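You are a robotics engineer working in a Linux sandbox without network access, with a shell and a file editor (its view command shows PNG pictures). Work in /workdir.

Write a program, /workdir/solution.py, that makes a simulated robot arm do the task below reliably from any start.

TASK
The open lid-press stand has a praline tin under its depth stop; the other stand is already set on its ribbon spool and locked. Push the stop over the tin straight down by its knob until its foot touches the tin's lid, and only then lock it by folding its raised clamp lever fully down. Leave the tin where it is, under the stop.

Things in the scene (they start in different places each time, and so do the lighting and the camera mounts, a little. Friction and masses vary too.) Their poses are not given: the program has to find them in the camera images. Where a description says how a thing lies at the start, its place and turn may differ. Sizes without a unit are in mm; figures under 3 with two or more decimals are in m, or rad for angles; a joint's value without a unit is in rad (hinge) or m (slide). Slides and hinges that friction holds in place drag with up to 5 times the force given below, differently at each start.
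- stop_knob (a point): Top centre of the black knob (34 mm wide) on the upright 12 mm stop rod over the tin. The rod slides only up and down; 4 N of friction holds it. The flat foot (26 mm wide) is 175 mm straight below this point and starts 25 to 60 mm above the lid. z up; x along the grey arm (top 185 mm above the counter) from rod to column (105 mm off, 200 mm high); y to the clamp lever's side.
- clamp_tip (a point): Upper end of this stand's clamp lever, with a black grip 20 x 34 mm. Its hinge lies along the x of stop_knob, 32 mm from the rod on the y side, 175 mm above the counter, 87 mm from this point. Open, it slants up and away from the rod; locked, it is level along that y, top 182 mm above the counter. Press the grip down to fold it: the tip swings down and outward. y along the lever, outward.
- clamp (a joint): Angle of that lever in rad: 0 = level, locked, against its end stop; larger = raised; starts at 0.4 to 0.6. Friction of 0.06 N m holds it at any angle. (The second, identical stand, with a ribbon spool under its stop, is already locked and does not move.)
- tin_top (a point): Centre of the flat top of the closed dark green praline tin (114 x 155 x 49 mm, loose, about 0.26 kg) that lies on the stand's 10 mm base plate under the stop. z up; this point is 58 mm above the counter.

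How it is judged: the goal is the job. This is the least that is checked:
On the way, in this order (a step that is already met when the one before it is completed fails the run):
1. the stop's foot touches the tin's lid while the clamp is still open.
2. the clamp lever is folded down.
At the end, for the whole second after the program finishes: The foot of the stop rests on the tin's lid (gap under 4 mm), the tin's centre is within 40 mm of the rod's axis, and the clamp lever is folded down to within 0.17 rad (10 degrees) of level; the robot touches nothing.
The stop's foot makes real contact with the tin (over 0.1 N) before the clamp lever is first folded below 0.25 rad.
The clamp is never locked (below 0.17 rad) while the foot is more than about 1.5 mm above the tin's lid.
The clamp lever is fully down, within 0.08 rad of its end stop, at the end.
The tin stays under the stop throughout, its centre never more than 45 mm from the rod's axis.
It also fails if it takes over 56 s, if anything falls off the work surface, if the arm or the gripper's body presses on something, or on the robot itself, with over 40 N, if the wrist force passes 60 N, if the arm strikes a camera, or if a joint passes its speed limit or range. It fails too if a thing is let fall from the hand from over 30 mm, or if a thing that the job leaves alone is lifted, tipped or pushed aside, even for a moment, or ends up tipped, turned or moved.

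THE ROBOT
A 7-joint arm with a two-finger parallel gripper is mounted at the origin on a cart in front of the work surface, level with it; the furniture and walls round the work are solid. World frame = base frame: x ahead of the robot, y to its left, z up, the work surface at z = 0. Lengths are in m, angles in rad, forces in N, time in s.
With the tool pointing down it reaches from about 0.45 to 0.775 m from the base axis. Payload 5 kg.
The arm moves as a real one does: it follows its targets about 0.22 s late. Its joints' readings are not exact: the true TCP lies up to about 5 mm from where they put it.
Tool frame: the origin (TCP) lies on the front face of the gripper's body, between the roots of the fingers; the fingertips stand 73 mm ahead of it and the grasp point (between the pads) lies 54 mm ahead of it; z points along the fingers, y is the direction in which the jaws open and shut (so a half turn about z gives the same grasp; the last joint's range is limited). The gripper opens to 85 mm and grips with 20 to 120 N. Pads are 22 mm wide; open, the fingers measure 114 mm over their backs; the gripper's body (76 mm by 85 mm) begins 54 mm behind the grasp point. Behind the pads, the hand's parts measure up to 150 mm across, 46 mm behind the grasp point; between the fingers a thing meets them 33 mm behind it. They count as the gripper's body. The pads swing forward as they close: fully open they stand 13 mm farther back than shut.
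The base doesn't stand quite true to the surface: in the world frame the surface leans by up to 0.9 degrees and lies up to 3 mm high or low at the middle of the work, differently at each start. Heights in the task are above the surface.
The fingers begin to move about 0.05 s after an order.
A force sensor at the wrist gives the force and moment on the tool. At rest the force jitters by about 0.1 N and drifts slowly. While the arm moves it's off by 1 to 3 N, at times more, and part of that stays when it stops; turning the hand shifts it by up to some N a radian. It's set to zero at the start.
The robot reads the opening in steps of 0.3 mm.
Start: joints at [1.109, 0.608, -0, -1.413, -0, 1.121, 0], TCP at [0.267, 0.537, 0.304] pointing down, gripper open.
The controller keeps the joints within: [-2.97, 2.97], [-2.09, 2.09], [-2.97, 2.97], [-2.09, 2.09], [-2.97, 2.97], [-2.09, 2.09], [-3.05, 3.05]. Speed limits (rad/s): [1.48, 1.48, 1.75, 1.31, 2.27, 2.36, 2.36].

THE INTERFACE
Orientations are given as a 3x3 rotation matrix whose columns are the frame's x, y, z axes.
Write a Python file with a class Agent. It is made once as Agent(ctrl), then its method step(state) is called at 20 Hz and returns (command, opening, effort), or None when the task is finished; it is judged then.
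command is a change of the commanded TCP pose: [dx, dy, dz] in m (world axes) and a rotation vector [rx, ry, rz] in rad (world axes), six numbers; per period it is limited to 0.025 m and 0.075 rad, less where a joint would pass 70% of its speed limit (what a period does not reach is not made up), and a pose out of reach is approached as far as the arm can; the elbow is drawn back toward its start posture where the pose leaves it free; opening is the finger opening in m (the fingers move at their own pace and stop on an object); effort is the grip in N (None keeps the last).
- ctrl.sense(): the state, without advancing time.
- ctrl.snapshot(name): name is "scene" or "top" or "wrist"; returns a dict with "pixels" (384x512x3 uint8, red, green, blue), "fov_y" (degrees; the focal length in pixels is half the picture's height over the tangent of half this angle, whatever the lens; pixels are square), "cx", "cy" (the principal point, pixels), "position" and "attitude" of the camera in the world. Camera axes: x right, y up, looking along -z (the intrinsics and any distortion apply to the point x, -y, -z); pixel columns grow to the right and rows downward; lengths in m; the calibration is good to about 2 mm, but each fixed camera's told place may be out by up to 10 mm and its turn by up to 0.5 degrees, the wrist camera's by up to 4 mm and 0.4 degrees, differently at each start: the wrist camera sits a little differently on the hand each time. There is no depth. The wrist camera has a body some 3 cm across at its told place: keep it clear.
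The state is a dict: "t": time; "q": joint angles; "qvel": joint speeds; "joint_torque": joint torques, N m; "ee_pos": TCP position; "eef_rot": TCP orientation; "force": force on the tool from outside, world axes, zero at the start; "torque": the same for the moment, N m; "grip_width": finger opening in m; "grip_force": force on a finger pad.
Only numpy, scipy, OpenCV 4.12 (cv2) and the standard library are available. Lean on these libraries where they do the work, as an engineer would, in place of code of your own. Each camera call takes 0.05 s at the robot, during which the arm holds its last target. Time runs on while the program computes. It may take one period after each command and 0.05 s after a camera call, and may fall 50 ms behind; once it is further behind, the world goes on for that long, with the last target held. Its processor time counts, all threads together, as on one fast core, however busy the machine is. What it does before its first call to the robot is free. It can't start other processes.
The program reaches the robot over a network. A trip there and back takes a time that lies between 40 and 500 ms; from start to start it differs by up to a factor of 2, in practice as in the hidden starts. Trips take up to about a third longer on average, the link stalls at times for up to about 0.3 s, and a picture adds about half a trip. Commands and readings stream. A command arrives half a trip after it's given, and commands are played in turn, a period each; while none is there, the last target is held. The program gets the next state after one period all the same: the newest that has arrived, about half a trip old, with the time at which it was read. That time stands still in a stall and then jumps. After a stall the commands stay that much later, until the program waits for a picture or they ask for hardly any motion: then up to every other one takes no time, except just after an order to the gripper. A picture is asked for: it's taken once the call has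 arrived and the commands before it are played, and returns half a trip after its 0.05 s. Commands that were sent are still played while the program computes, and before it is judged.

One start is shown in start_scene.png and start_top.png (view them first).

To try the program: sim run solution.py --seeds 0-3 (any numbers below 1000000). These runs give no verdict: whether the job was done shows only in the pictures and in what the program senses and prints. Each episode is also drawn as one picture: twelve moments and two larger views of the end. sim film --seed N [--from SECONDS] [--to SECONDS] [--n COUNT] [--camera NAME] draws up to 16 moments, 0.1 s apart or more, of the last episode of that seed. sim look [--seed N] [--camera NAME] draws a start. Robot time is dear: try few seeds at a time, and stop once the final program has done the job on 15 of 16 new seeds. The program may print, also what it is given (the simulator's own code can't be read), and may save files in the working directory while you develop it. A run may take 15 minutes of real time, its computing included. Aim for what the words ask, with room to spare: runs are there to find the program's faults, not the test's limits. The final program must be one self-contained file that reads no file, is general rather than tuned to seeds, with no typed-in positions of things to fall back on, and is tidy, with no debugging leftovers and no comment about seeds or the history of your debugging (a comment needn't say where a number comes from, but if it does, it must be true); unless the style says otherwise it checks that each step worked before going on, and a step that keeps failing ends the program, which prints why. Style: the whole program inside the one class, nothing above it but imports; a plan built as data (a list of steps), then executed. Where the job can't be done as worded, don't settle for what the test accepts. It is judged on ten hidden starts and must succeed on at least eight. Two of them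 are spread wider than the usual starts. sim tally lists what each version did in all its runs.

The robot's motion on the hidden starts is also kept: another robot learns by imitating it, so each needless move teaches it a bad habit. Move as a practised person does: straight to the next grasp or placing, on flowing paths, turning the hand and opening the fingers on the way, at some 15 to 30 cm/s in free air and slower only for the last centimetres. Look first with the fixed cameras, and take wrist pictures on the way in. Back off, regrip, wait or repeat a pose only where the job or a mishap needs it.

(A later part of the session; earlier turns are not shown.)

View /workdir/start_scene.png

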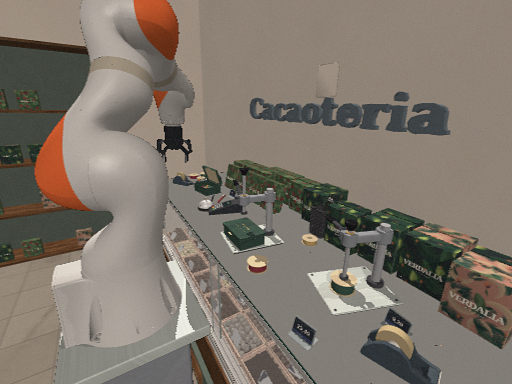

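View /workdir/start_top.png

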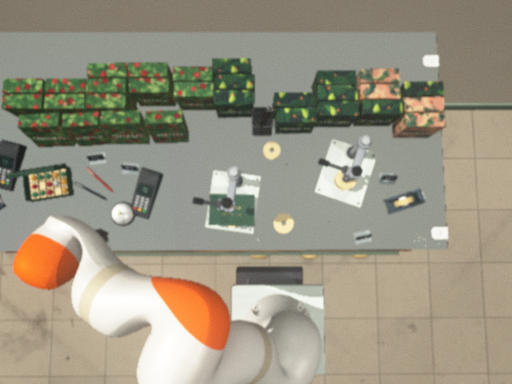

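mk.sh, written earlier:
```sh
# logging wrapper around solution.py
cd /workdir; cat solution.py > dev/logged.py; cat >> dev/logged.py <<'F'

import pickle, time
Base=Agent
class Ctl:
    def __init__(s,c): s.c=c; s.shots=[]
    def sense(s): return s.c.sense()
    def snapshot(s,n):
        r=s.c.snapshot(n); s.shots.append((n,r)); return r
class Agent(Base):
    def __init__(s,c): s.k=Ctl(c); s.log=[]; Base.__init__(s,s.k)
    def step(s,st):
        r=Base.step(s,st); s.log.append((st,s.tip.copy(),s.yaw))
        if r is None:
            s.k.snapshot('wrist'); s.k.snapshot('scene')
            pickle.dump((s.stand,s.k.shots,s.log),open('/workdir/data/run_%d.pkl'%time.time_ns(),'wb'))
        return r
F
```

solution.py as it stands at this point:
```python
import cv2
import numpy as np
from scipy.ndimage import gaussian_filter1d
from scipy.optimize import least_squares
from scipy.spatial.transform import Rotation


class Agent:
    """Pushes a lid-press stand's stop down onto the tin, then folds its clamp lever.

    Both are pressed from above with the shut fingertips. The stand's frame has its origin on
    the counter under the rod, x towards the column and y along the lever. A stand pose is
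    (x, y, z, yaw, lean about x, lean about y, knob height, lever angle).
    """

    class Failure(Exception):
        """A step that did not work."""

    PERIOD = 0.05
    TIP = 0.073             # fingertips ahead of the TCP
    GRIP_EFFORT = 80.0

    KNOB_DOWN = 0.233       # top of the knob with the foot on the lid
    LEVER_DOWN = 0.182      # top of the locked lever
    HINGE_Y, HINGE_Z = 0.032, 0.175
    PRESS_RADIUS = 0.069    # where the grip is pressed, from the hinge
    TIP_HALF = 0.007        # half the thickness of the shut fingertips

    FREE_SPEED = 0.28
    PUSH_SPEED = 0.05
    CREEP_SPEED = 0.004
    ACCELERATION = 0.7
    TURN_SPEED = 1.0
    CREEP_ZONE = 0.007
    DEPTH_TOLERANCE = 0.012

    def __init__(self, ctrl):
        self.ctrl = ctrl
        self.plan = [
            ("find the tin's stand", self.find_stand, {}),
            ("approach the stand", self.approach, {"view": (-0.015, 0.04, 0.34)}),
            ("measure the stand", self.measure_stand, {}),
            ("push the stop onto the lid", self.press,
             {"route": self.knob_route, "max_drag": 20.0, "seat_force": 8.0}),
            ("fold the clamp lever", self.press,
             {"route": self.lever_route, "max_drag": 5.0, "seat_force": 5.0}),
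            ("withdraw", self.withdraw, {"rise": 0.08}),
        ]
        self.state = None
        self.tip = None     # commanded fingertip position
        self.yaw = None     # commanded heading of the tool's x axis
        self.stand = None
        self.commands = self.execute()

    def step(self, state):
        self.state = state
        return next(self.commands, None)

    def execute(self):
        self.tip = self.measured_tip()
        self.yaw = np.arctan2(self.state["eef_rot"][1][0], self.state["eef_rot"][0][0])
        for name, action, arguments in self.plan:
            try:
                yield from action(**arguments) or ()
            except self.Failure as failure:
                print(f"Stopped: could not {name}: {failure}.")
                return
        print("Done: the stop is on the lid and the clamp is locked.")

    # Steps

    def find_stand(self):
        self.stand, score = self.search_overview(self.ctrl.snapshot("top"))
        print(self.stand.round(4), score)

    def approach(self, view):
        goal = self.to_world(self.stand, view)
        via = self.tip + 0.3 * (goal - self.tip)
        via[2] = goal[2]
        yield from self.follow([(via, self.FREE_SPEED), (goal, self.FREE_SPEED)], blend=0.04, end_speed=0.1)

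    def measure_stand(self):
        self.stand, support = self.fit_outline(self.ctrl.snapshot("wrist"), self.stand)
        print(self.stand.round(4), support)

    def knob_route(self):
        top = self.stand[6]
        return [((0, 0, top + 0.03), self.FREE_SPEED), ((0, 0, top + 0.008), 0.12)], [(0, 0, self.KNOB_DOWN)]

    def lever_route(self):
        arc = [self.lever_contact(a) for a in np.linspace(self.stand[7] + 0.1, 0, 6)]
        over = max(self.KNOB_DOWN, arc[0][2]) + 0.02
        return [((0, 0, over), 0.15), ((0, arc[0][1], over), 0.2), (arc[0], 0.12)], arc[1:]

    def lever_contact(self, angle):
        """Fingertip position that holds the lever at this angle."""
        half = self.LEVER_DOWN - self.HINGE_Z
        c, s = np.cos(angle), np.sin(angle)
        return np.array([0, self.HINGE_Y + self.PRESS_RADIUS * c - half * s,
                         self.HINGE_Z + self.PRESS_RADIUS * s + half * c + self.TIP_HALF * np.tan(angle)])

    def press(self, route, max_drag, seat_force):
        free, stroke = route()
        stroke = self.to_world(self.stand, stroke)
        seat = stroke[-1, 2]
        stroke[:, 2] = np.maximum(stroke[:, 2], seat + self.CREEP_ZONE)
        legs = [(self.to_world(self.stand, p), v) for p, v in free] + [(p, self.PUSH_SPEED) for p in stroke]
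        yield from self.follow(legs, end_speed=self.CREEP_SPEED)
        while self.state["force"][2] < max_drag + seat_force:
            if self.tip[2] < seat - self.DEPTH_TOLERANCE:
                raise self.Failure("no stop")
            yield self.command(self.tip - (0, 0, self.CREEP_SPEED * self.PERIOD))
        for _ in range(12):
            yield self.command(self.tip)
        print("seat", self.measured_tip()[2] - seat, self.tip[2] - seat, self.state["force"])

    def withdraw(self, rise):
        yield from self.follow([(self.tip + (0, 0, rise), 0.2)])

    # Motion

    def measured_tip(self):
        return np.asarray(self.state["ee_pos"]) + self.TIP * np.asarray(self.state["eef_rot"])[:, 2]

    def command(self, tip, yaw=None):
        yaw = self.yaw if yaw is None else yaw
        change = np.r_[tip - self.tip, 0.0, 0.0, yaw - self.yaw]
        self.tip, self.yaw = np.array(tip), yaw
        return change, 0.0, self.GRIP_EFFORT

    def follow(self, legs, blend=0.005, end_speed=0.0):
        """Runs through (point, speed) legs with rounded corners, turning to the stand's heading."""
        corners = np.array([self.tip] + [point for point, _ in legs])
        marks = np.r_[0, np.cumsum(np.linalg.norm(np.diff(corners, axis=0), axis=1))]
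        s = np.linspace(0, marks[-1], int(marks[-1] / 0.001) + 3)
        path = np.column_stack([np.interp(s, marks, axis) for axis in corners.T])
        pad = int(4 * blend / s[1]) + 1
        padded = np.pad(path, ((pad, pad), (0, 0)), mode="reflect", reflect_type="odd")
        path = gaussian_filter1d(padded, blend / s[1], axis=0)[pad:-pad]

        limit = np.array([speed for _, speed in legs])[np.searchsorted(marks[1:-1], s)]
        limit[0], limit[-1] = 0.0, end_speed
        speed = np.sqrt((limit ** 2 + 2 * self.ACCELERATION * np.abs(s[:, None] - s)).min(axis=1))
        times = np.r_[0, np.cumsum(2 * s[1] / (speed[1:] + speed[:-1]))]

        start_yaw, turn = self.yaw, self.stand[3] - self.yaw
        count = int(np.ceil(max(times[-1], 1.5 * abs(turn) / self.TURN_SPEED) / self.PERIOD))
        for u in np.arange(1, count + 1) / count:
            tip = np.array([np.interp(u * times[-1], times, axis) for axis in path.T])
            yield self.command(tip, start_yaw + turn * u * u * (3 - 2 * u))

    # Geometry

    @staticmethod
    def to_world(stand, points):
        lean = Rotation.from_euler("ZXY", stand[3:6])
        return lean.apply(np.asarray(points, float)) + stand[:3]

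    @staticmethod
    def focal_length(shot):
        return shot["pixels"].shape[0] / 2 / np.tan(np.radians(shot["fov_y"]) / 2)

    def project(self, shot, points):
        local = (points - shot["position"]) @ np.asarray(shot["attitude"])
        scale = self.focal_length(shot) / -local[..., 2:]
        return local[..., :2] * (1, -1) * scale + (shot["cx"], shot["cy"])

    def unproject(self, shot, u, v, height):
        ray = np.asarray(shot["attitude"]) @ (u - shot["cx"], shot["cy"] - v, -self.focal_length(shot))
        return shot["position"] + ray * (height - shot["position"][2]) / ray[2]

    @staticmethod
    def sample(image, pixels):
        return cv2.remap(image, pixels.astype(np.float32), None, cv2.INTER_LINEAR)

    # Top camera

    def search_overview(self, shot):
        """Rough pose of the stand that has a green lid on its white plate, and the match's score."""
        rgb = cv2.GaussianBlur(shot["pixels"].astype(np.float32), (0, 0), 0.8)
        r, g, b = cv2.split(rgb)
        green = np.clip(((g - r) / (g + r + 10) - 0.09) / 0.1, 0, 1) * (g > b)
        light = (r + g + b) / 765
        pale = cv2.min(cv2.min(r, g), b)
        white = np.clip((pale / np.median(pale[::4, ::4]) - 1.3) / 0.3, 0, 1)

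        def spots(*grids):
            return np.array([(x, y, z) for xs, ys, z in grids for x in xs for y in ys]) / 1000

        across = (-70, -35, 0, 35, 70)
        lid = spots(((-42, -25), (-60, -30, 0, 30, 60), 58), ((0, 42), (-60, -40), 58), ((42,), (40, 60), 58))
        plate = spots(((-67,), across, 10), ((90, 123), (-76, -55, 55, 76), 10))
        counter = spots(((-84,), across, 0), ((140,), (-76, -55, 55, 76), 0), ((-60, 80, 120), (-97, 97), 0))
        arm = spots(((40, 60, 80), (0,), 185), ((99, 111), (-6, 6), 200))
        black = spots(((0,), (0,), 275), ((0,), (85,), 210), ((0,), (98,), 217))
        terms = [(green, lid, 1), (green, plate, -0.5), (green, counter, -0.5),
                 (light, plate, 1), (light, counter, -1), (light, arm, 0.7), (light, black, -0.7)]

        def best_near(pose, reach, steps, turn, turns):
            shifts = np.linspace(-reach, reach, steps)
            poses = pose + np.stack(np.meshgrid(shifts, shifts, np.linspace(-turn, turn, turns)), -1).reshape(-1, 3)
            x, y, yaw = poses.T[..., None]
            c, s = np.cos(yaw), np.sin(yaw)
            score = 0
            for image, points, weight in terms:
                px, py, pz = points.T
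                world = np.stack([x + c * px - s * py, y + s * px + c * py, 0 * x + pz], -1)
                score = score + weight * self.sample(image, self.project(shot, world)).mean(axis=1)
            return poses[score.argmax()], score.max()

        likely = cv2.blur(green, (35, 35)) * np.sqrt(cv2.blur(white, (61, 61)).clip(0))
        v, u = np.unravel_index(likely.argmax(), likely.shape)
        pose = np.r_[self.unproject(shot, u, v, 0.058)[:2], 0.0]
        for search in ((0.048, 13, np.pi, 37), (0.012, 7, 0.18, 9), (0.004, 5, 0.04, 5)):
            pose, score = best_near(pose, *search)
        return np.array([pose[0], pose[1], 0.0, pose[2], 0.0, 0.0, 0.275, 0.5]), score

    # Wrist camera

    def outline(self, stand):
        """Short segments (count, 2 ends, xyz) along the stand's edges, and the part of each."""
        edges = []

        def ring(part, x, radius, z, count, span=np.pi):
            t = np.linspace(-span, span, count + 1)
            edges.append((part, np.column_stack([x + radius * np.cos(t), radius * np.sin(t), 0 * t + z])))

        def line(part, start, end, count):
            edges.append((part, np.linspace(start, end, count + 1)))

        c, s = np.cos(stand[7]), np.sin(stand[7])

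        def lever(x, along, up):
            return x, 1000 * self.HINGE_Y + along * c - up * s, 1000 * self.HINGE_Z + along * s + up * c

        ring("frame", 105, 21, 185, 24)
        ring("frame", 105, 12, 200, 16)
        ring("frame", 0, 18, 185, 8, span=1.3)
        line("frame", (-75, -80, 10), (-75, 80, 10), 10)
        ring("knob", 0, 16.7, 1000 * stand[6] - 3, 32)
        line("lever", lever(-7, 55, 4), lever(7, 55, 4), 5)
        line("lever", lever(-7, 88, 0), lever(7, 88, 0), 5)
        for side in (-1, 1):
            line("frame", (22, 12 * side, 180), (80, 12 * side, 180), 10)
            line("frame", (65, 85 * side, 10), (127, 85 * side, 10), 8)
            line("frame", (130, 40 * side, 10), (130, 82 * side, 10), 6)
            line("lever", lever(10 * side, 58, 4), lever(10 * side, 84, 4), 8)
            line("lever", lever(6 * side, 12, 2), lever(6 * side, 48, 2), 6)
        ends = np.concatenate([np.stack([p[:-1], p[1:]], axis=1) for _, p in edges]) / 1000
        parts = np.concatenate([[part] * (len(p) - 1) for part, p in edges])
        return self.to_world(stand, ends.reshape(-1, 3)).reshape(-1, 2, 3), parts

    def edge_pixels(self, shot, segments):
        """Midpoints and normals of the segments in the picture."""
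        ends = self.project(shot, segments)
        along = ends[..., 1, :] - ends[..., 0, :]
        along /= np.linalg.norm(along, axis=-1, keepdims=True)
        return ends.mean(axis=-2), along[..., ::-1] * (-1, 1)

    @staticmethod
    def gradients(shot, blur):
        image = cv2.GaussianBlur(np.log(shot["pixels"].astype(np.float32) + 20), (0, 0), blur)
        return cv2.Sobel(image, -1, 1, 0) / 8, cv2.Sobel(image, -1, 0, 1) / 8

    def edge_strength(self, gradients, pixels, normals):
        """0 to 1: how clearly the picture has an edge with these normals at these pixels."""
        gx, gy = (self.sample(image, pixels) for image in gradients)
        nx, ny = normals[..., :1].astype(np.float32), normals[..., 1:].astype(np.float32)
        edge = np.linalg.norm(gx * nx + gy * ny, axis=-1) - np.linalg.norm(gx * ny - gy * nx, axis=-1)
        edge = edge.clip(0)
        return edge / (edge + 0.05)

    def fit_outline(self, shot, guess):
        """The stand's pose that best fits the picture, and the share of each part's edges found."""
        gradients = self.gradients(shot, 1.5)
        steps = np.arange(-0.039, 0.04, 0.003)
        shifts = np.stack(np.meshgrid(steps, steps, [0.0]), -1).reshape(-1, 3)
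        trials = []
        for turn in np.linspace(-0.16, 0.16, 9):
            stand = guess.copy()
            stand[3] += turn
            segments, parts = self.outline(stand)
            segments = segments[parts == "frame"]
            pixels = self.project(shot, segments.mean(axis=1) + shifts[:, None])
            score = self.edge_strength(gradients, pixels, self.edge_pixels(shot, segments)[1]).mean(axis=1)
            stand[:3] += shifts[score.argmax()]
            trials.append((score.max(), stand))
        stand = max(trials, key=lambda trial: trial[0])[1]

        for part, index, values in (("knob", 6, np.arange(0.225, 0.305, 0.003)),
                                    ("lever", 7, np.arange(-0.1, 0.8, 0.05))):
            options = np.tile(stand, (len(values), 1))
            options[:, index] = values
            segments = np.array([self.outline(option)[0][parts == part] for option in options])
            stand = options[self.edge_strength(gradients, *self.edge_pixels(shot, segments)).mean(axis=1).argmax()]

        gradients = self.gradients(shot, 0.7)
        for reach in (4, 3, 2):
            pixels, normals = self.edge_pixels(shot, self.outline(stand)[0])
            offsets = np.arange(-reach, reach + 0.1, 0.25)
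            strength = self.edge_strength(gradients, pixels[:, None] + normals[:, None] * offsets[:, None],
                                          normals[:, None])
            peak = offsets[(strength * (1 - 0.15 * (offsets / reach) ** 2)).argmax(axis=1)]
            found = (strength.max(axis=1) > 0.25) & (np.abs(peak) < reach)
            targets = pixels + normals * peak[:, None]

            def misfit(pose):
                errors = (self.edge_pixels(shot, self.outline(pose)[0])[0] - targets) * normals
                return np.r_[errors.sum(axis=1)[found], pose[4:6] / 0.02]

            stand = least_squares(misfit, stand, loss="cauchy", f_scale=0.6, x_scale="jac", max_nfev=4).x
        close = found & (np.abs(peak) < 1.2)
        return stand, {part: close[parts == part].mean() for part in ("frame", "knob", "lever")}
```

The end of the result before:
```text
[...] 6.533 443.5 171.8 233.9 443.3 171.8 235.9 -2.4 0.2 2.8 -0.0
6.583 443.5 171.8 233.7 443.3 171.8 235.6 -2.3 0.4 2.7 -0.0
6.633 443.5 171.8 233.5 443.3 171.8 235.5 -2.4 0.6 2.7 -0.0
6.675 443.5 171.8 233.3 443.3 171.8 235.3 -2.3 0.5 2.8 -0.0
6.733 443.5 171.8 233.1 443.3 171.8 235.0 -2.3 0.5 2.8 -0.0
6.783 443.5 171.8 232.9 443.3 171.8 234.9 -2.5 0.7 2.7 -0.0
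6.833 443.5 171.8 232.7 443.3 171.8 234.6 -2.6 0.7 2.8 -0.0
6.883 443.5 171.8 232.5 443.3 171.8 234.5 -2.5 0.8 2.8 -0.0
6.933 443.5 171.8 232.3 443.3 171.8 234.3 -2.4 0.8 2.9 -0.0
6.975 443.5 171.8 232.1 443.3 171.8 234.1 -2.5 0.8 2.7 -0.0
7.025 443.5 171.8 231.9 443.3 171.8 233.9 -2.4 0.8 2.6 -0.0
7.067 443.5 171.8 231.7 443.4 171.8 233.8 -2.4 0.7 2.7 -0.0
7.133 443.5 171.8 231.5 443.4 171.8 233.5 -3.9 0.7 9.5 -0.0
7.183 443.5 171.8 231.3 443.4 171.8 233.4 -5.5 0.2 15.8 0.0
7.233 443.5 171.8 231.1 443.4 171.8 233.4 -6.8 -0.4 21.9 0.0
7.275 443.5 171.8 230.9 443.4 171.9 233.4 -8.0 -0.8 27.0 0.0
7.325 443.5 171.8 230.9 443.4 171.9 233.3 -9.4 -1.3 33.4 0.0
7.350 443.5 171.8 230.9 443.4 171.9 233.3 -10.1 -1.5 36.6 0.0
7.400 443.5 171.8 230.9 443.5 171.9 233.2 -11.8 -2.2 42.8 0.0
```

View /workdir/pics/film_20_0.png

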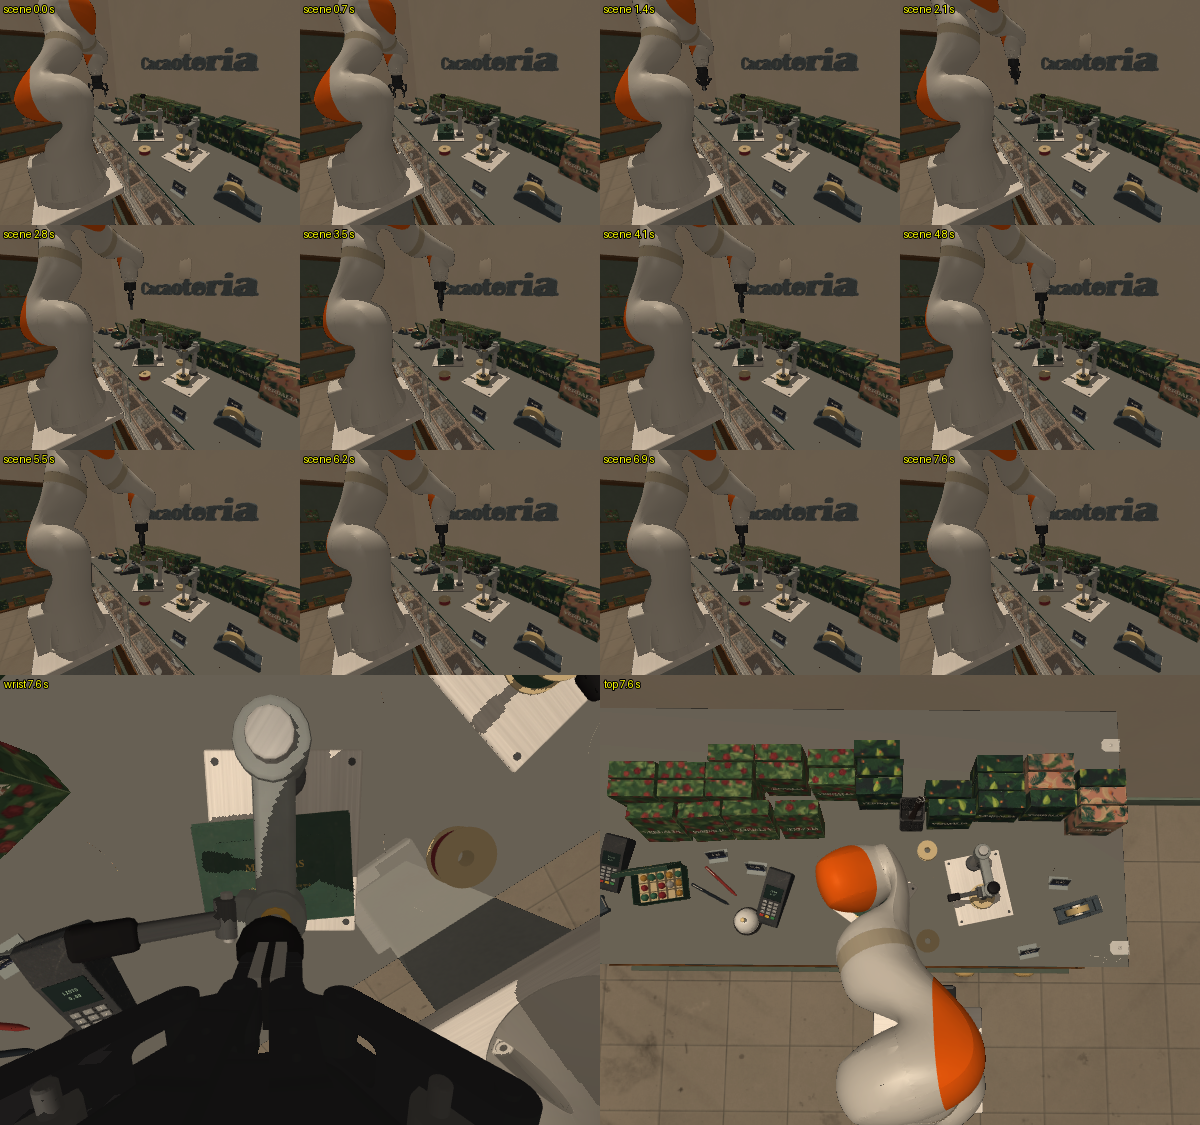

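```bash
cd /workdir; python3 - <<'E'
s=open('solution.py').read()
a=s.index("    def press(self"); b=s.index("    def withdraw")
s=s[:a]+'''    def press(self, route, zone):
        free, stroke = route()
        stroke = self.to_world(self.stand, stroke)
        seat = stroke[-1, 2]
        stroke[:, 2] = np.maximum(stroke[:, 2], seat + zone)
        legs = [(self.to_world(self.stand, p), v) for p, v in free] + [(p, self.PUSH_SPEED) for p in stroke]
        yield from self.follow(legs, end_speed=self.CREEP_SPEED)
        forces = []
        while True:
            height, force = self.measured_tip()[2], self.state["force"][2]
            if height < seat + zone + 0.01:
                forces.append(force)
                if force > np.median(forces) + 6:
                    break
            if height < seat - self.DEPTH_TOLERANCE:
                raise self.Failure("no stop")
            sink = np.clip(self.tip[2] - (height - 0.001), 0, self.CREEP_SPEED * self.PERIOD)
            yield self.command(self.tip - (0, 0, sink))
        print("seat err %.1f drag %.1f t %.1f" % (1000*(height - seat), np.median(forces), self.state["t"]), self.state["force"].round(1))
        self.stand[2] += height - seat

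'''+s[b:]
s=s.replace('"max_drag": 20.0, "seat_force": 8.0','"zone": 0.007').replace('"max_drag": 5.0, "seat_force": 5.0','"zone": 0.004').replace("CREEP_SPEED = 0.004","CREEP_SPEED = 0.003")
s=s.replace("print(self.stand.round(4), support)","print(self.stand.round(4).tolist(), np.round(list(support.values()),2))").replace("print(self.stand.round(4), score)","print(self.stand.round(4)[:4].tolist(), score)")
open('solution.py','w').write(s)
E
rm data/log_*; sh dev/mk.sh; sim run dev/logged.py --seeds 0-3; tail -n 150 $(ls data/log_* | head -1)
```

```text
seed 0: ran (18.09 s, 0.11 s of it while the program computed)
  peaks (forces smoothed over 0.04 s; joint_speed as a share of its limit): {'wrist_N': 25.7, 'joint_speed': 0.37}
  printed:
    [0.4549, 0.1731, 0.0, -0.6281] 1.4918858
    [0.4462, 0.1741, -0.0005, -0.6241, 0.015, -0.0037, 0.2868, 0.5704] [0.8 1.  1. ]
    seat err 1.0 drag 2.7 t 9.2 [-3.8  0.6 10. ]
    seat err -1.4 drag 3.9 t 15.3 [ 0.3  2.5 10.8]
    Done: the stop is on the lid and the clamp is locked.
seed 1: ran (16.99 s, 0.09 s of it while the program computed)
  peaks (forces smoothed over 0.04 s; joint_speed as a share of its limit): {'wrist_N': 24.4, 'joint_speed': 0.38}
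  printed:
    [0.4533, -0.1937, 0.0, 0.3491] 1.2220383
    [0.4669, -0.2079, -0.0042, 0.4277, 0.0021, 0.0114, 0.2669, 0.5127] [0.92 1.   0.97]
    seat err 0.8 drag 2.8 t 9.5 [-1.9  3.3 10.1]
    seat err 0.4 drag 2.7 t 14.1 [-2.4  1.7 10. ]
    Done: the stop is on the lid and the clamp is locked.
seed 2: ran (15.95 s, 0.08 s of it while the program computed)
  peaks (forces smoothed over 0.04 s; joint_speed as a share of its limit): {'wrist_N': 32.99, 'joint_speed': 0.32}
  printed:
    [0.4484, 0.122, 0.0, -0.4786] 1.5354542
    [0.4346, 0.114, -0.0059, -0.4645, 0.0122, -0.0091, 0.2695, 0.5218] [0.9  1.   0.97]
    seat err 2.9 drag 2.8 t 7.9 [-4.2  2.  11.1]
    seat err -0.6 drag 1.4 t 13.2 [-1.3  1.1  8.3]
    Done: the stop is on the lid and the clamp is locked.
seed 3: ran (16.17 s, 0.08 s of it while the program computed)
  peaks (forces smoothed over 0.04 s; joint_speed as a share of its limit): {'wrist_N': 25.53, 'joint_speed': 0.37}
  printed:
    [0.4874, -0.142, 0.0, 0.1495] 1.4171928
    [0.4934, -0.132, -0.0066, 0.1487, 0.0014, -0.0194, 0.2719, 0.5661] [0.85 1.   0.95]
    seat err 1.1 drag 2.5 t 8.8 [-2.2  3.   9.8]
    seat err 0.1 drag 2.9 t 13.5 [-3.2  2.2 10.7]
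    Done: the stop is on the lid and the clamp is locked.
seed 0 drawn, picture: /workdir/pics/film_25_0.png
seed 1 drawn, picture: /workdir/pics/film_25_1.png
seed 2 drawn, picture: /workdir/pics/film_25_2.png
seed 3 drawn, picture: /workdir/pics/film_25_3.png
4 run
7.400 469.5 -207.2 232.2 469.5 -207.1 233.2 -0.3 2.4 2.7 0.0
7.433 469.5 -207.2 232.2 469.5 -207.1 233.2 -0.3 2.3 2.9 0.0
7.483 469.5 -207.2 232.1 469.5 -207.1 233.1 -0.5 2.3 2.8 0.0
7.542 469.5 -207.2 232.0 469.5 -207.1 233.0 -0.5 2.2 2.8 0.0
7.608 469.5 -207.2 231.9 469.5 -207.1 232.9 -0.5 2.4 2.8 0.0
7.658 469.5 -207.2 231.8 469.5 -207.1 232.8 -0.7 2.3 3.0 0.0
7.675 469.5 -207.2 231.8 469.5 -207.1 232.8 -0.4 2.3 2.8 0.0
7.725 469.5 -207.2 231.7 469.6 -207.1 232.7 -0.3 2.4 2.7 0.0
7.800 469.5 -207.2 231.6 469.5 -207.1 232.6 -0.5 2.4 3.1 0.0
7.842 469.5 -207.2 231.4 469.5 -207.1 232.4 -0.4 2.5 2.8 0.0
7.892 469.5 -207.2 231.4 469.5 -207.1 232.4 -0.3 2.4 2.8 0.0
7.942 469.5 -207.2 231.3 469.5 -207.1 232.3 -0.2 2.4 2.9 0.0
7.992 469.5 -207.2 231.2 469.5 -207.1 232.2 -0.2 2.5 3.0 0.0
8.042 469.5 -207.2 231.1 469.5 -207.1 232.1 -0.3 2.3 2.8 0.0
8.100 469.5 -207.2 231.0 469.5 -207.1 232.0 -0.4 2.2 3.0 0.0
8.150 469.5 -207.2 230.9 469.5 -207.1 231.9 -0.2 2.2 2.9 0.0
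8.208 469.5 -207.2 230.8 469.5 -207.1 231.8 -0.3 2.4 2.7 0.0
8.250 469.5 -207.2 230.8 469.5 -207.1 231.8 -0.3 2.3 2.7 0.0
8.300 469.5 -207.2 230.6 469.5 -207.1 231.6 -0.3 2.4 2.9 0.0
8.342 469.5 -207.2 230.5 469.5 -207.1 231.5 -0.1 2.2 2.9 0.0
8.392 469.5 -207.2 230.4 469.5 -207.1 231.4 -0.2 2.3 2.9 0.0
8.450 469.5 -207.2 230.4 469.5 -207.1 231.4 -0.1 2.5 2.7 0.0
8.508 469.5 -207.2 230.3 469.5 -207.1 231.3 -0.3 2.3 2.9 0.0
8.558 469.5 -207.2 230.2 469.5 -207.1 231.2 -0.3 2.3 2.8 0.0
8.575 469.5 -207.2 230.2 469.5 -207.1 231.2 -0.3 2.4 2.8 0.0
8.625 469.5 -207.2 230.0 469.5 -207.1 231.0 -0.1 2.3 2.9 0.0
8.683 469.5 -207.2 229.9 469.5 -207.1 230.9 -0.3 2.5 2.8 0.0
8.758 469.5 -207.2 229.8 469.5 -207.1 230.8 -0.2 2.5 3.0 0.0
8.808 469.5 -207.2 229.7 469.5 -207.1 230.7 -0.2 2.6 2.9 0.0
8.850 469.5 -207.2 229.6 469.6 -207.1 230.6 -0.2 2.5 2.8 0.0
8.908 469.5 -207.2 229.5 469.5 -207.1 230.5 -0.5 2.1 2.6 0.0
8.958 469.5 -207.2 229.4 469.5 -207.1 230.4 -0.5 2.3 2.7 0.0
9.008 469.5 -207.2 229.3 469.5 -207.1 230.3 -0.5 2.3 2.8 0.0
9.058 469.5 -207.2 229.3 469.5 -207.1 230.3 -0.4 2.3 2.8 0.0
9.108 469.5 -207.2 229.1 469.5 -207.1 230.1 -0.3 2.2 2.8 0.0
9.150 469.5 -207.2 229.1 469.5 -207.1 230.1 -0.2 2.4 2.9 0.0
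9.200 469.5 -207.2 229.0 469.5 -207.1 230.0 -0.3 2.4 2.9 0.0
9.233 469.5 -207.2 228.9 469.5 -207.1 229.9 -0.3 2.5 3.0 0.0
9.283 469.5 -207.2 228.8 469.5 -207.1 229.8 -0.2 2.5 2.8 0.0
9.350 469.5 -207.2 228.7 469.5 -207.1 229.7 -0.4 2.3 2.8 0.0
9.408 469.5 -207.2 228.6 469.5 -207.1 229.6 -0.7 2.9 5.6 0.0
9.458 469.5 -207.2 228.5 469.5 -207.1 229.5 -1.2 3.0 7.6 0.0
9.508 469.5 -207.2 229.4 469.5 -207.1 229.5 -1.9 3.3 10.1 0.0
9.550 469.5 -207.2 232.0 469.6 -207.1 229.5 -2.1 3.6 12.0 0.0
9.600 469.6 -207.2 236.4 469.6 -207.1 229.5 -2.7 3.8 14.6 0.0
9.633 469.6 -207.0 242.3 469.6 -207.1 229.4 -3.0 4.1 15.9 0.0
9.642 468.8 -205.2 247.7 469.6 -207.1 229.4 -3.2 4.0 16.4 0.0
9.692 466.0 -199.1 249.5 469.6 -207.1 229.4 -3.7 4.4 19.1 0.0
9.800 462.0 -190.2 249.6 469.6 -207.1 229.4 -5.3 4.9 24.9 0.0
9.842 457.8 -181.1 249.6 469.6 -207.1 229.4 -4.9 4.8 22.1 0.0
9.908 453.7 -172.0 249.6 469.5 -207.1 229.7 -0.1 0.4 -0.4 0.0
9.958 449.5 -162.9 249.6 469.5 -207.2 230.8 -0.5 -0.1 -1.0 0.0
10.008 445.4 -153.9 249.6 469.5 -207.1 233.0 0.0 -0.1 -0.8 0.0
10.050 441.3 -144.8 249.7 469.4 -206.9 235.7 1.0 -0.4 0.3 0.0
10.100 437.7 -137.0 249.5 469.0 -205.8 239.3 1.3 -1.4 0.3 0.0
10.150 435.5 -132.3 247.7 467.9 -203.3 242.3 0.6 -1.8 1.5 0.0
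10.200 434.7 -130.7 243.5 466.0 -198.9 244.8 0.7 -1.1 1.6 0.0
10.242 434.6 -130.4 237.8 463.9 -194.0 246.2 0.5 -1.2 1.5 0.0
10.292 434.5 -130.4 231.8 460.9 -187.2 247.5 1.6 -1.7 0.8 0.0
10.333 434.3 -130.2 226.4 458.1 -180.8 248.2 1.0 -1.3 0.2 0.0
10.375 434.0 -129.6 222.7 455.2 -174.1 248.7 0.6 -0.6 0.4 0.0
10.408 433.6 -128.8 220.3 452.7 -168.6 249.0 0.1 -0.6 0.0 0.0
10.458 433.2 -127.9 218.1 449.0 -160.2 249.3 0.0 0.3 0.9 0.0
10.525 432.7 -126.9 216.0 444.3 -150.1 249.0 -0.6 0.2 0.7 0.0
10.583 432.2 -125.8 213.8 441.1 -143.1 247.4 -0.4 1.7 0.8 0.0
10.625 431.6 -124.7 211.6 439.4 -139.4 245.3 0.4 0.8 0.0 0.0
10.658 431.1 -123.7 209.4 438.3 -137.3 243.1 -1.0 0.6 0.9 0.0
10.708 430.7 -122.7 207.2 437.0 -134.9 239.2 -0.4 0.2 1.0 0.0
10.758 430.2 -121.8 204.9 436.1 -133.1 234.9 -0.7 0.8 -0.6 0.0
10.850 429.8 -120.9 202.6 434.8 -130.9 227.8 -0.7 0.8 0.3 0.0
10.900 429.4 -120.1 200.3 434.3 -129.8 224.5 -0.0 0.3 0.4 0.0
10.950 429.0 -119.4 198.0 433.8 -128.8 221.7 0.2 0.5 0.6 0.0
11.000 428.7 -118.7 195.6 433.2 -127.8 219.0 -0.1 -0.6 0.2 0.0
11.050 428.4 -118.0 193.2 432.8 -126.8 216.5 -0.6 0.0 0.5 0.0
11.100 428.0 -117.4 190.8 432.2 -125.8 214.1 -0.3 -0.1 0.4 0.0
11.133 427.7 -116.8 188.4 431.9 -125.1 212.5 -0.2 0.2 0.0 0.0
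11.183 427.4 -116.3 186.0 431.4 -124.1 210.3 -1.0 0.9 4.2 0.0
11.242 427.1 -115.7 183.7 430.9 -122.9 207.6 -0.9 1.4 3.9 0.0
11.300 427.0 -115.5 182.7 430.4 -121.9 205.0 -1.2 1.4 3.7 0.0
11.350 427.0 -115.5 182.7 429.9 -121.0 202.6 -0.6 1.8 3.7 0.0
11.392 427.0 -115.5 182.7 429.6 -120.3 200.7 -0.6 1.1 3.2 0.0
11.442 427.0 -115.5 182.7 429.2 -119.6 198.3 -1.1 0.7 3.3 0.0
11.492 427.0 -115.5 182.7 428.8 -118.9 196.0 -0.9 1.2 3.2 0.0
11.558 427.0 -115.5 182.7 428.4 -118.0 192.8 -1.2 1.4 3.5 0.0
11.608 427.0 -115.5 182.7 428.1 -117.3 190.4 -1.6 1.3 3.0 0.0
11.633 427.0 -115.5 182.7 427.9 -117.0 189.3 -1.4 0.8 2.9 0.0
11.683 427.0 -115.5 182.7 427.7 -116.6 187.4 -0.6 -0.4 2.0 0.0
11.758 427.0 -115.5 182.7 427.4 -116.2 185.3 0.7 -1.2 2.2 -0.0
11.775 427.0 -115.5 182.7 427.4 -116.1 185.0 0.6 -1.2 2.0 -0.0
11.825 427.0 -115.5 182.7 427.4 -115.9 184.3 0.7 -1.8 2.1 -0.0
11.900 427.0 -115.5 182.6 427.2 -115.8 183.6 0.6 -1.9 2.4 -0.0
11.958 427.0 -115.5 182.4 427.2 -115.7 183.3 0.7 -2.1 2.3 -0.0
12.008 427.0 -115.5 182.3 427.2 -115.7 183.1 0.8 -2.3 2.3 -0.0
12.050 427.0 -115.5 182.1 427.2 -115.6 183.0 0.6 -2.1 2.3 -0.0
12.100 427.0 -115.5 182.0 427.2 -115.7 183.0 0.6 -1.9 2.1 -0.0
12.158 427.0 -115.5 181.9 427.2 -115.6 182.9 0.5 -2.0 2.3 -0.0
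12.200 427.0 -115.5 181.9 427.1 -115.6 182.9 0.5 -2.0 2.2 -0.0
12.250 427.0 -115.5 181.8 427.1 -115.6 182.8 0.5 -2.0 2.4 -0.0
12.300 427.0 -115.5 181.7 427.2 -115.6 182.7 0.4 -1.9 2.4 -0.0
12.350 427.0 -115.5 181.6 427.1 -115.6 182.6 0.5 -2.1 2.4 -0.0
12.408 427.0 -115.5 181.5 427.2 -115.6 182.5 0.1 -2.0 2.5 -0.0
12.450 427.0 -115.5 181.4 427.2 -115.6 182.4 0.2 -2.0 2.5 -0.0
12.500 427.0 -115.5 181.3 427.1 -115.6 182.3 0.1 -1.8 2.5 -0.0
12.525 427.0 -115.5 181.2 427.1 -115.6 182.2 0.0 -1.9 2.7 -0.0
12.575 427.0 -115.5 181.1 427.1 -115.6 182.1 0.0 -1.8 2.7 -0.0
12.600 427.0 -115.5 181.1 427.1 -115.6 182.1 -0.1 -1.8 2.7 -0.0
12.642 427.0 -115.5 181.0 427.1 -115.6 182.0 -0.2 -1.8 2.6 -0.0
12.717 427.0 -115.5 180.9 427.1 -115.6 181.9 -0.3 -1.7 2.8 -0.0
12.767 427.0 -115.5 180.8 427.1 -115.6 181.8 -0.4 -1.7 2.8 -0.0
12.792 427.0 -115.5 180.7 427.1 -115.6 181.7 -0.3 -1.4 2.8 -0.0
12.842 427.0 -115.5 180.6 427.1 -115.6 181.6 -0.2 -1.3 2.5 -0.0
12.950 427.0 -115.5 180.4 427.1 -115.6 181.4 -0.4 -1.0 3.0 -0.0
13.000 427.0 -115.5 180.3 427.1 -115.5 181.3 -0.3 -1.3 2.7 -0.0
13.050 427.0 -115.5 180.2 427.1 -115.6 181.2 -0.5 -1.0 2.8 -0.0
13.100 427.0 -115.5 180.1 427.1 -115.6 181.1 -0.4 -0.9 2.8 -0.0
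13.150 427.0 -115.5 180.1 427.1 -115.5 181.1 -0.6 -0.8 2.7 -0.0
13.208 427.0 -115.5 179.9 427.1 -115.5 180.9 -0.6 -0.8 3.0 -0.0
13.258 427.0 -115.5 179.8 427.1 -115.5 180.8 -0.6 -0.5 2.7 -0.0
13.300 427.0 -115.5 179.7 427.1 -115.5 180.7 -0.6 -0.3 2.9 -0.0
13.358 427.0 -115.5 179.6 427.0 -115.6 180.6 -0.6 -0.5 2.8 -0.0
13.408 427.0 -115.5 179.5 427.0 -115.5 180.5 -0.7 -0.5 2.6 -0.0
13.433 427.0 -115.5 179.5 427.1 -115.5 180.5 -0.7 -0.2 2.8 -0.0
13.483 427.0 -115.5 179.4 427.1 -115.5 180.4 -0.8 -0.4 2.9 -0.0
13.517 427.0 -115.5 179.3 427.1 -115.5 180.3 -0.8 0.1 3.0 -0.0
13.567 427.0 -115.5 179.2 427.0 -115.5 180.2 -0.8 -0.1 3.0 -0.0
13.642 427.0 -115.5 179.0 427.0 -115.5 180.0 -0.8 0.2 2.8 -0.0
13.692 427.0 -115.5 179.0 427.0 -115.5 180.0 -0.8 0.3 2.8 -0.0
13.742 427.0 -115.5 178.8 427.0 -115.5 179.8 -0.8 0.3 3.0 -0.0
13.758 427.0 -115.5 178.8 427.0 -115.5 179.8 -1.0 0.4 3.0 -0.0
13.808 427.0 -115.5 178.7 427.0 -115.5 179.7 -0.9 0.5 2.8 -0.0
13.892 427.0 -115.5 178.6 427.0 -115.5 179.6 -1.0 0.6 2.8 -0.0
13.950 427.0 -115.5 178.4 427.0 -115.4 179.4 -1.3 0.9 3.6 -0.0
14.000 427.0 -115.5 178.3 427.0 -115.4 179.3 -1.5 1.1 5.6 -0.0
14.042 427.0 -115.5 178.3 427.0 -115.4 179.3 -1.8 1.2 7.2 -0.0
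14.083 427.0 -115.5 178.2 427.0 -115.4 179.2 -2.2 1.5 8.7 -0.0
14.125 427.0 -115.5 179.1 427.0 -115.4 179.2 -2.4 1.7 10.0 -0.0
14.208 427.0 -115.5 181.6 427.0 -115.4 179.1 -3.1 1.9 12.2 -0.0
14.250 427.0 -115.5 185.8 427.0 -115.4 179.1 -3.3 2.0 13.5 -0.0
14.300 427.0 -115.5 191.7 427.1 -115.4 179.0 -3.6 2.2 15.1 -0.0
14.333 427.0 -115.5 199.2 427.1 -115.4 179.0 -4.0 2.1 16.3 -0.0
14.375 427.0 -115.5 208.4 427.0 -115.4 178.9 -4.4 2.5 18.1 -0.0
14.450 427.0 -115.5 218.2 427.0 -115.4 178.9 -4.6 2.4 16.4 -0.0
14.500 427.0 -115.5 228.0 427.0 -115.4 179.2 -2.6 1.6 5.8 -0.0
14.517 427.0 -115.5 237.2 427.0 -115.4 179.4 -1.6 0.9 1.1 -0.0
14.567 427.0 -115.5 244.8 427.0 -115.5 180.7 -0.5 0.3 -1.2 0.0
14.642 427.0 -115.5 250.7 427.0 -115.5 184.9 -0.1 0.3 -0.8 0.0
14.692 427.0 -115.5 254.8 427.0 -115.4 189.3 0.1 -0.2 -1.4 0.0
14.742 427.0 -115.5 257.3 427.0 -115.4 195.2 -0.2 -0.4 -0.8 0.0
14.808 427.0 -115.5 258.2 427.2 -115.5 204.8 0.0 -0.1 -1.1 0.0
14.842 427.0 -115.5 258.2 427.3 -115.5 210.2 -0.0 0.4 0.5 0.0
```

View /workdir/pics/film_25_1.png

```bash
cd /workdir; sim film --seed 1 --from 9.4 --to 15.4 --n 12 --camera wrist; sim film --seed 1 --from 9.4 --to 15.4 --n 6 --camera scene
```

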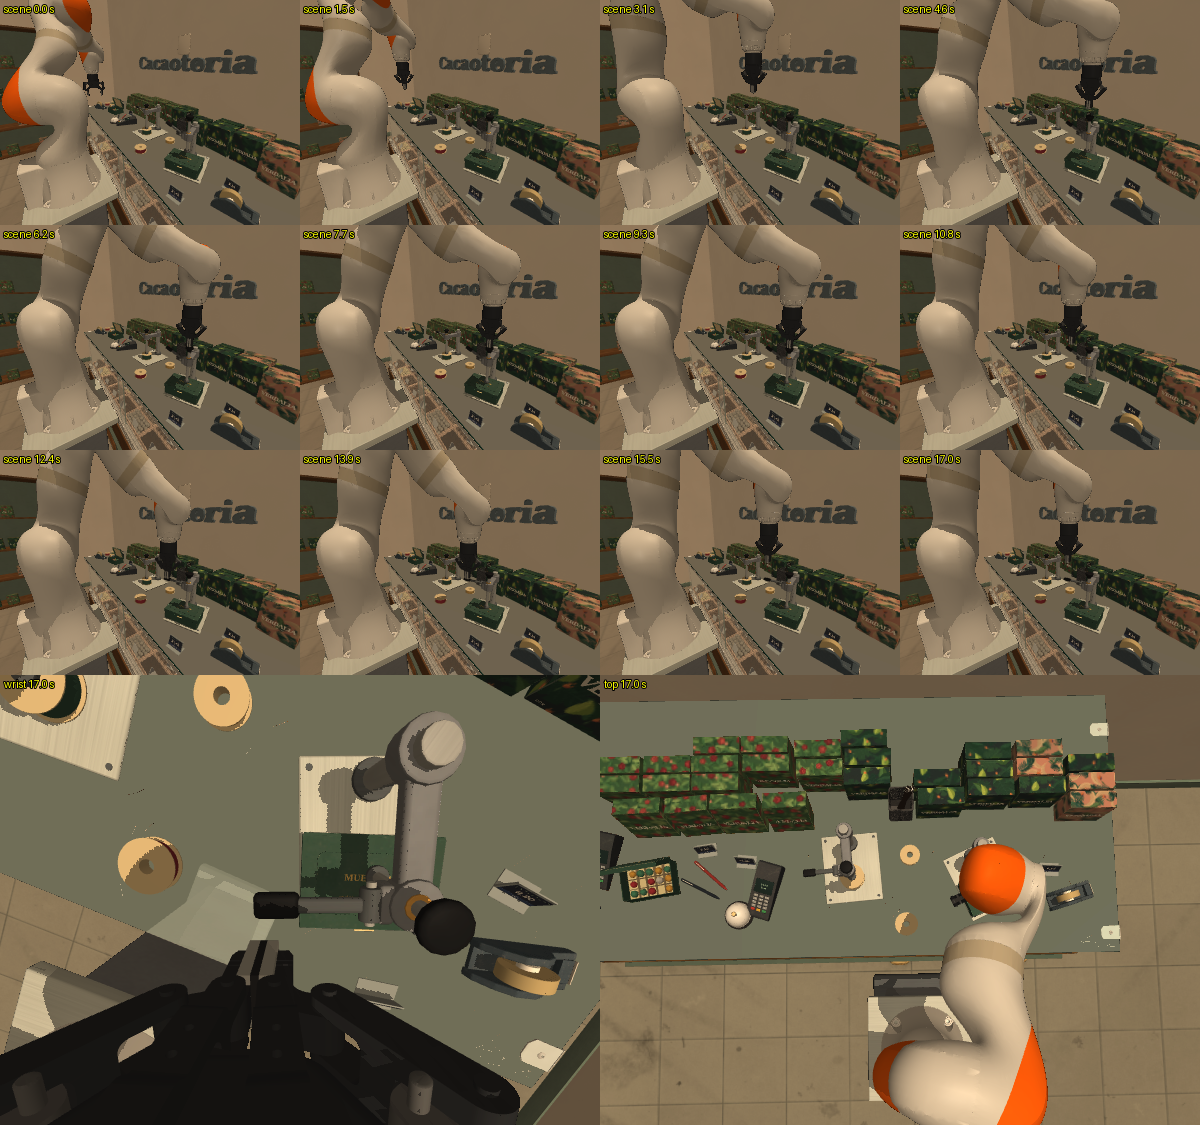

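```text
picture: /workdir/pics/part_0_1.png
picture: /workdir/pics/part_1_1.png
```

View /workdir/pics/part_0_1.png

```bash
cd /workdir; cat > dev/an.py <<'E'
import pickle,glob,sys,numpy as np
sys.path.insert(0,'/workdir')
from solution import Agent
A=Agent(None)
for f in sorted(glob.glob('/workdir/data/run_*'))[int(sys.argv[1]):]:
    stand,shots,log=pickle.load(open(f,'rb'))
    g,_=A.search_overview(shots[0][1])[:2]; v,sup=A.fit_outline(shots[1][1],g)
    e,sup2=A.fit_outline(shots[-2][1],v)
    z=np.array([l[0]['ee_pos'][2]-.073 for l in log]);F=np.array([l[0]['force'] for l in log]);cz=np.array([l[1][2] for l in log])
    k=np.argmax(F[:,2]>8); seat=z[k]
    j=k
    while j>0 and (F[j,2]>1.6 or F[j-1,2]>1.6): j-=1
    touch=(z[j]+z[j+1])/2
    k2=k+30+np.argmax(F[k+30:,2]>8)
    print('top err',np.round((g-v)[[0,1]]*1e3),round((g-v)[3],3),'seat err %.1f touch err %.1f(+-%.1f) lever-knob %.1f'%(1e3*(seat-v[2]-.233),1e3*(touch-v[2]-v[6]),500*(z[j]-z[j+1]),1e3*(z[k2]-seat)),'lean',v[4:6].round(3),'ang %.2f'%v[7],'| end h %.1f ang %.3f'%(e[6]*1e3,e[7]),np.round(list(sup2.values()),2),'Fmax',F[:k+30,2].max().round(),F[k+30:,2].max().round())
E
python3 dev/an.py 0
```

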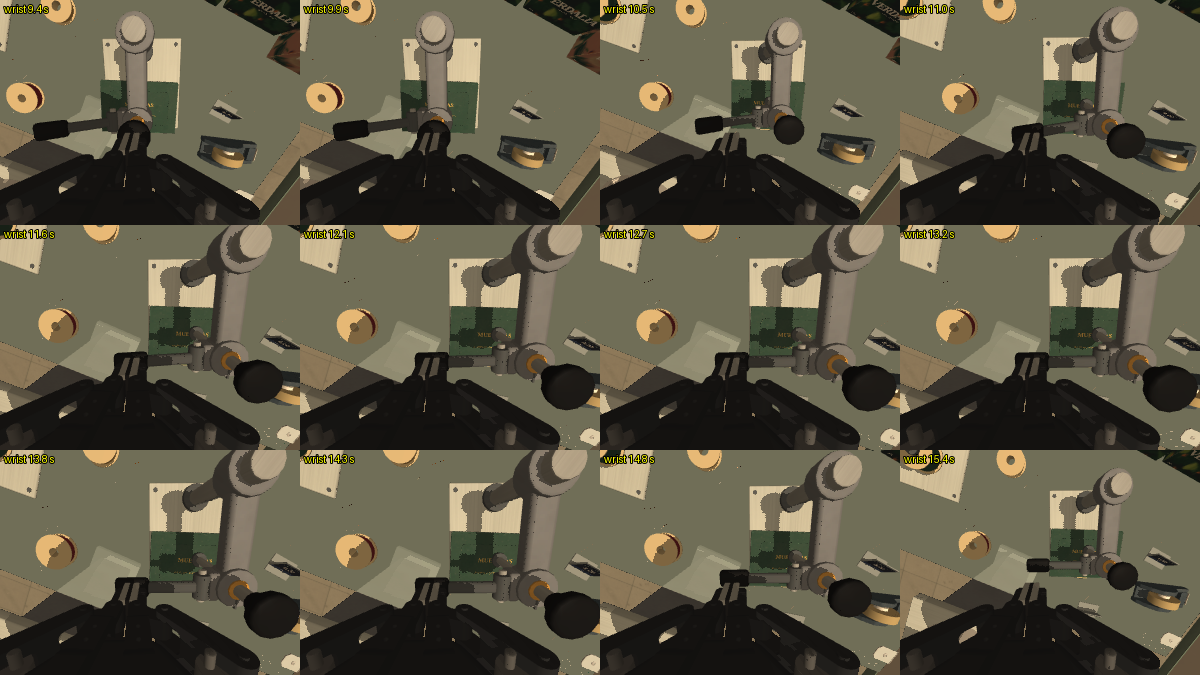

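```text
top err [-14.  14.] -0.079 seat err 0.8 touch err -0.7(+-1.4) lever-knob -50.3 lean [0.002 0.011] ang 0.51 | end h 235.6 ang 0.029 [0.76 0.72 0.87] Fmax 25.0 18.0
top err [14.  8.] -0.014 seat err 2.9 touch err 1.6(+-1.5) lever-knob -50.3 lean [ 0.012 -0.009] ang 0.52 | end h 230.4 ang 0.007 [0.75 0.66 1.  ] Fmax 33.0 16.0
top err [ 9. -1.] -0.004 seat err 1.0 touch err 2.9(+-1.2) lever-knob -50.8 lean [ 0.015 -0.004] ang 0.57 | end h 234.6 ang 0.008 [0.69 0.75 1.  ] Fmax 24.0 16.0
top err [ -6. -10.] 0.001 seat err 1.0 touch err 3.5(+-2.6) lever-knob -50.7 lean [ 0.001 -0.019] ang 0.57 | end h 234.5 ang -0.005 [0.67 0.75 0.97] Fmax 25.0 19.0
```

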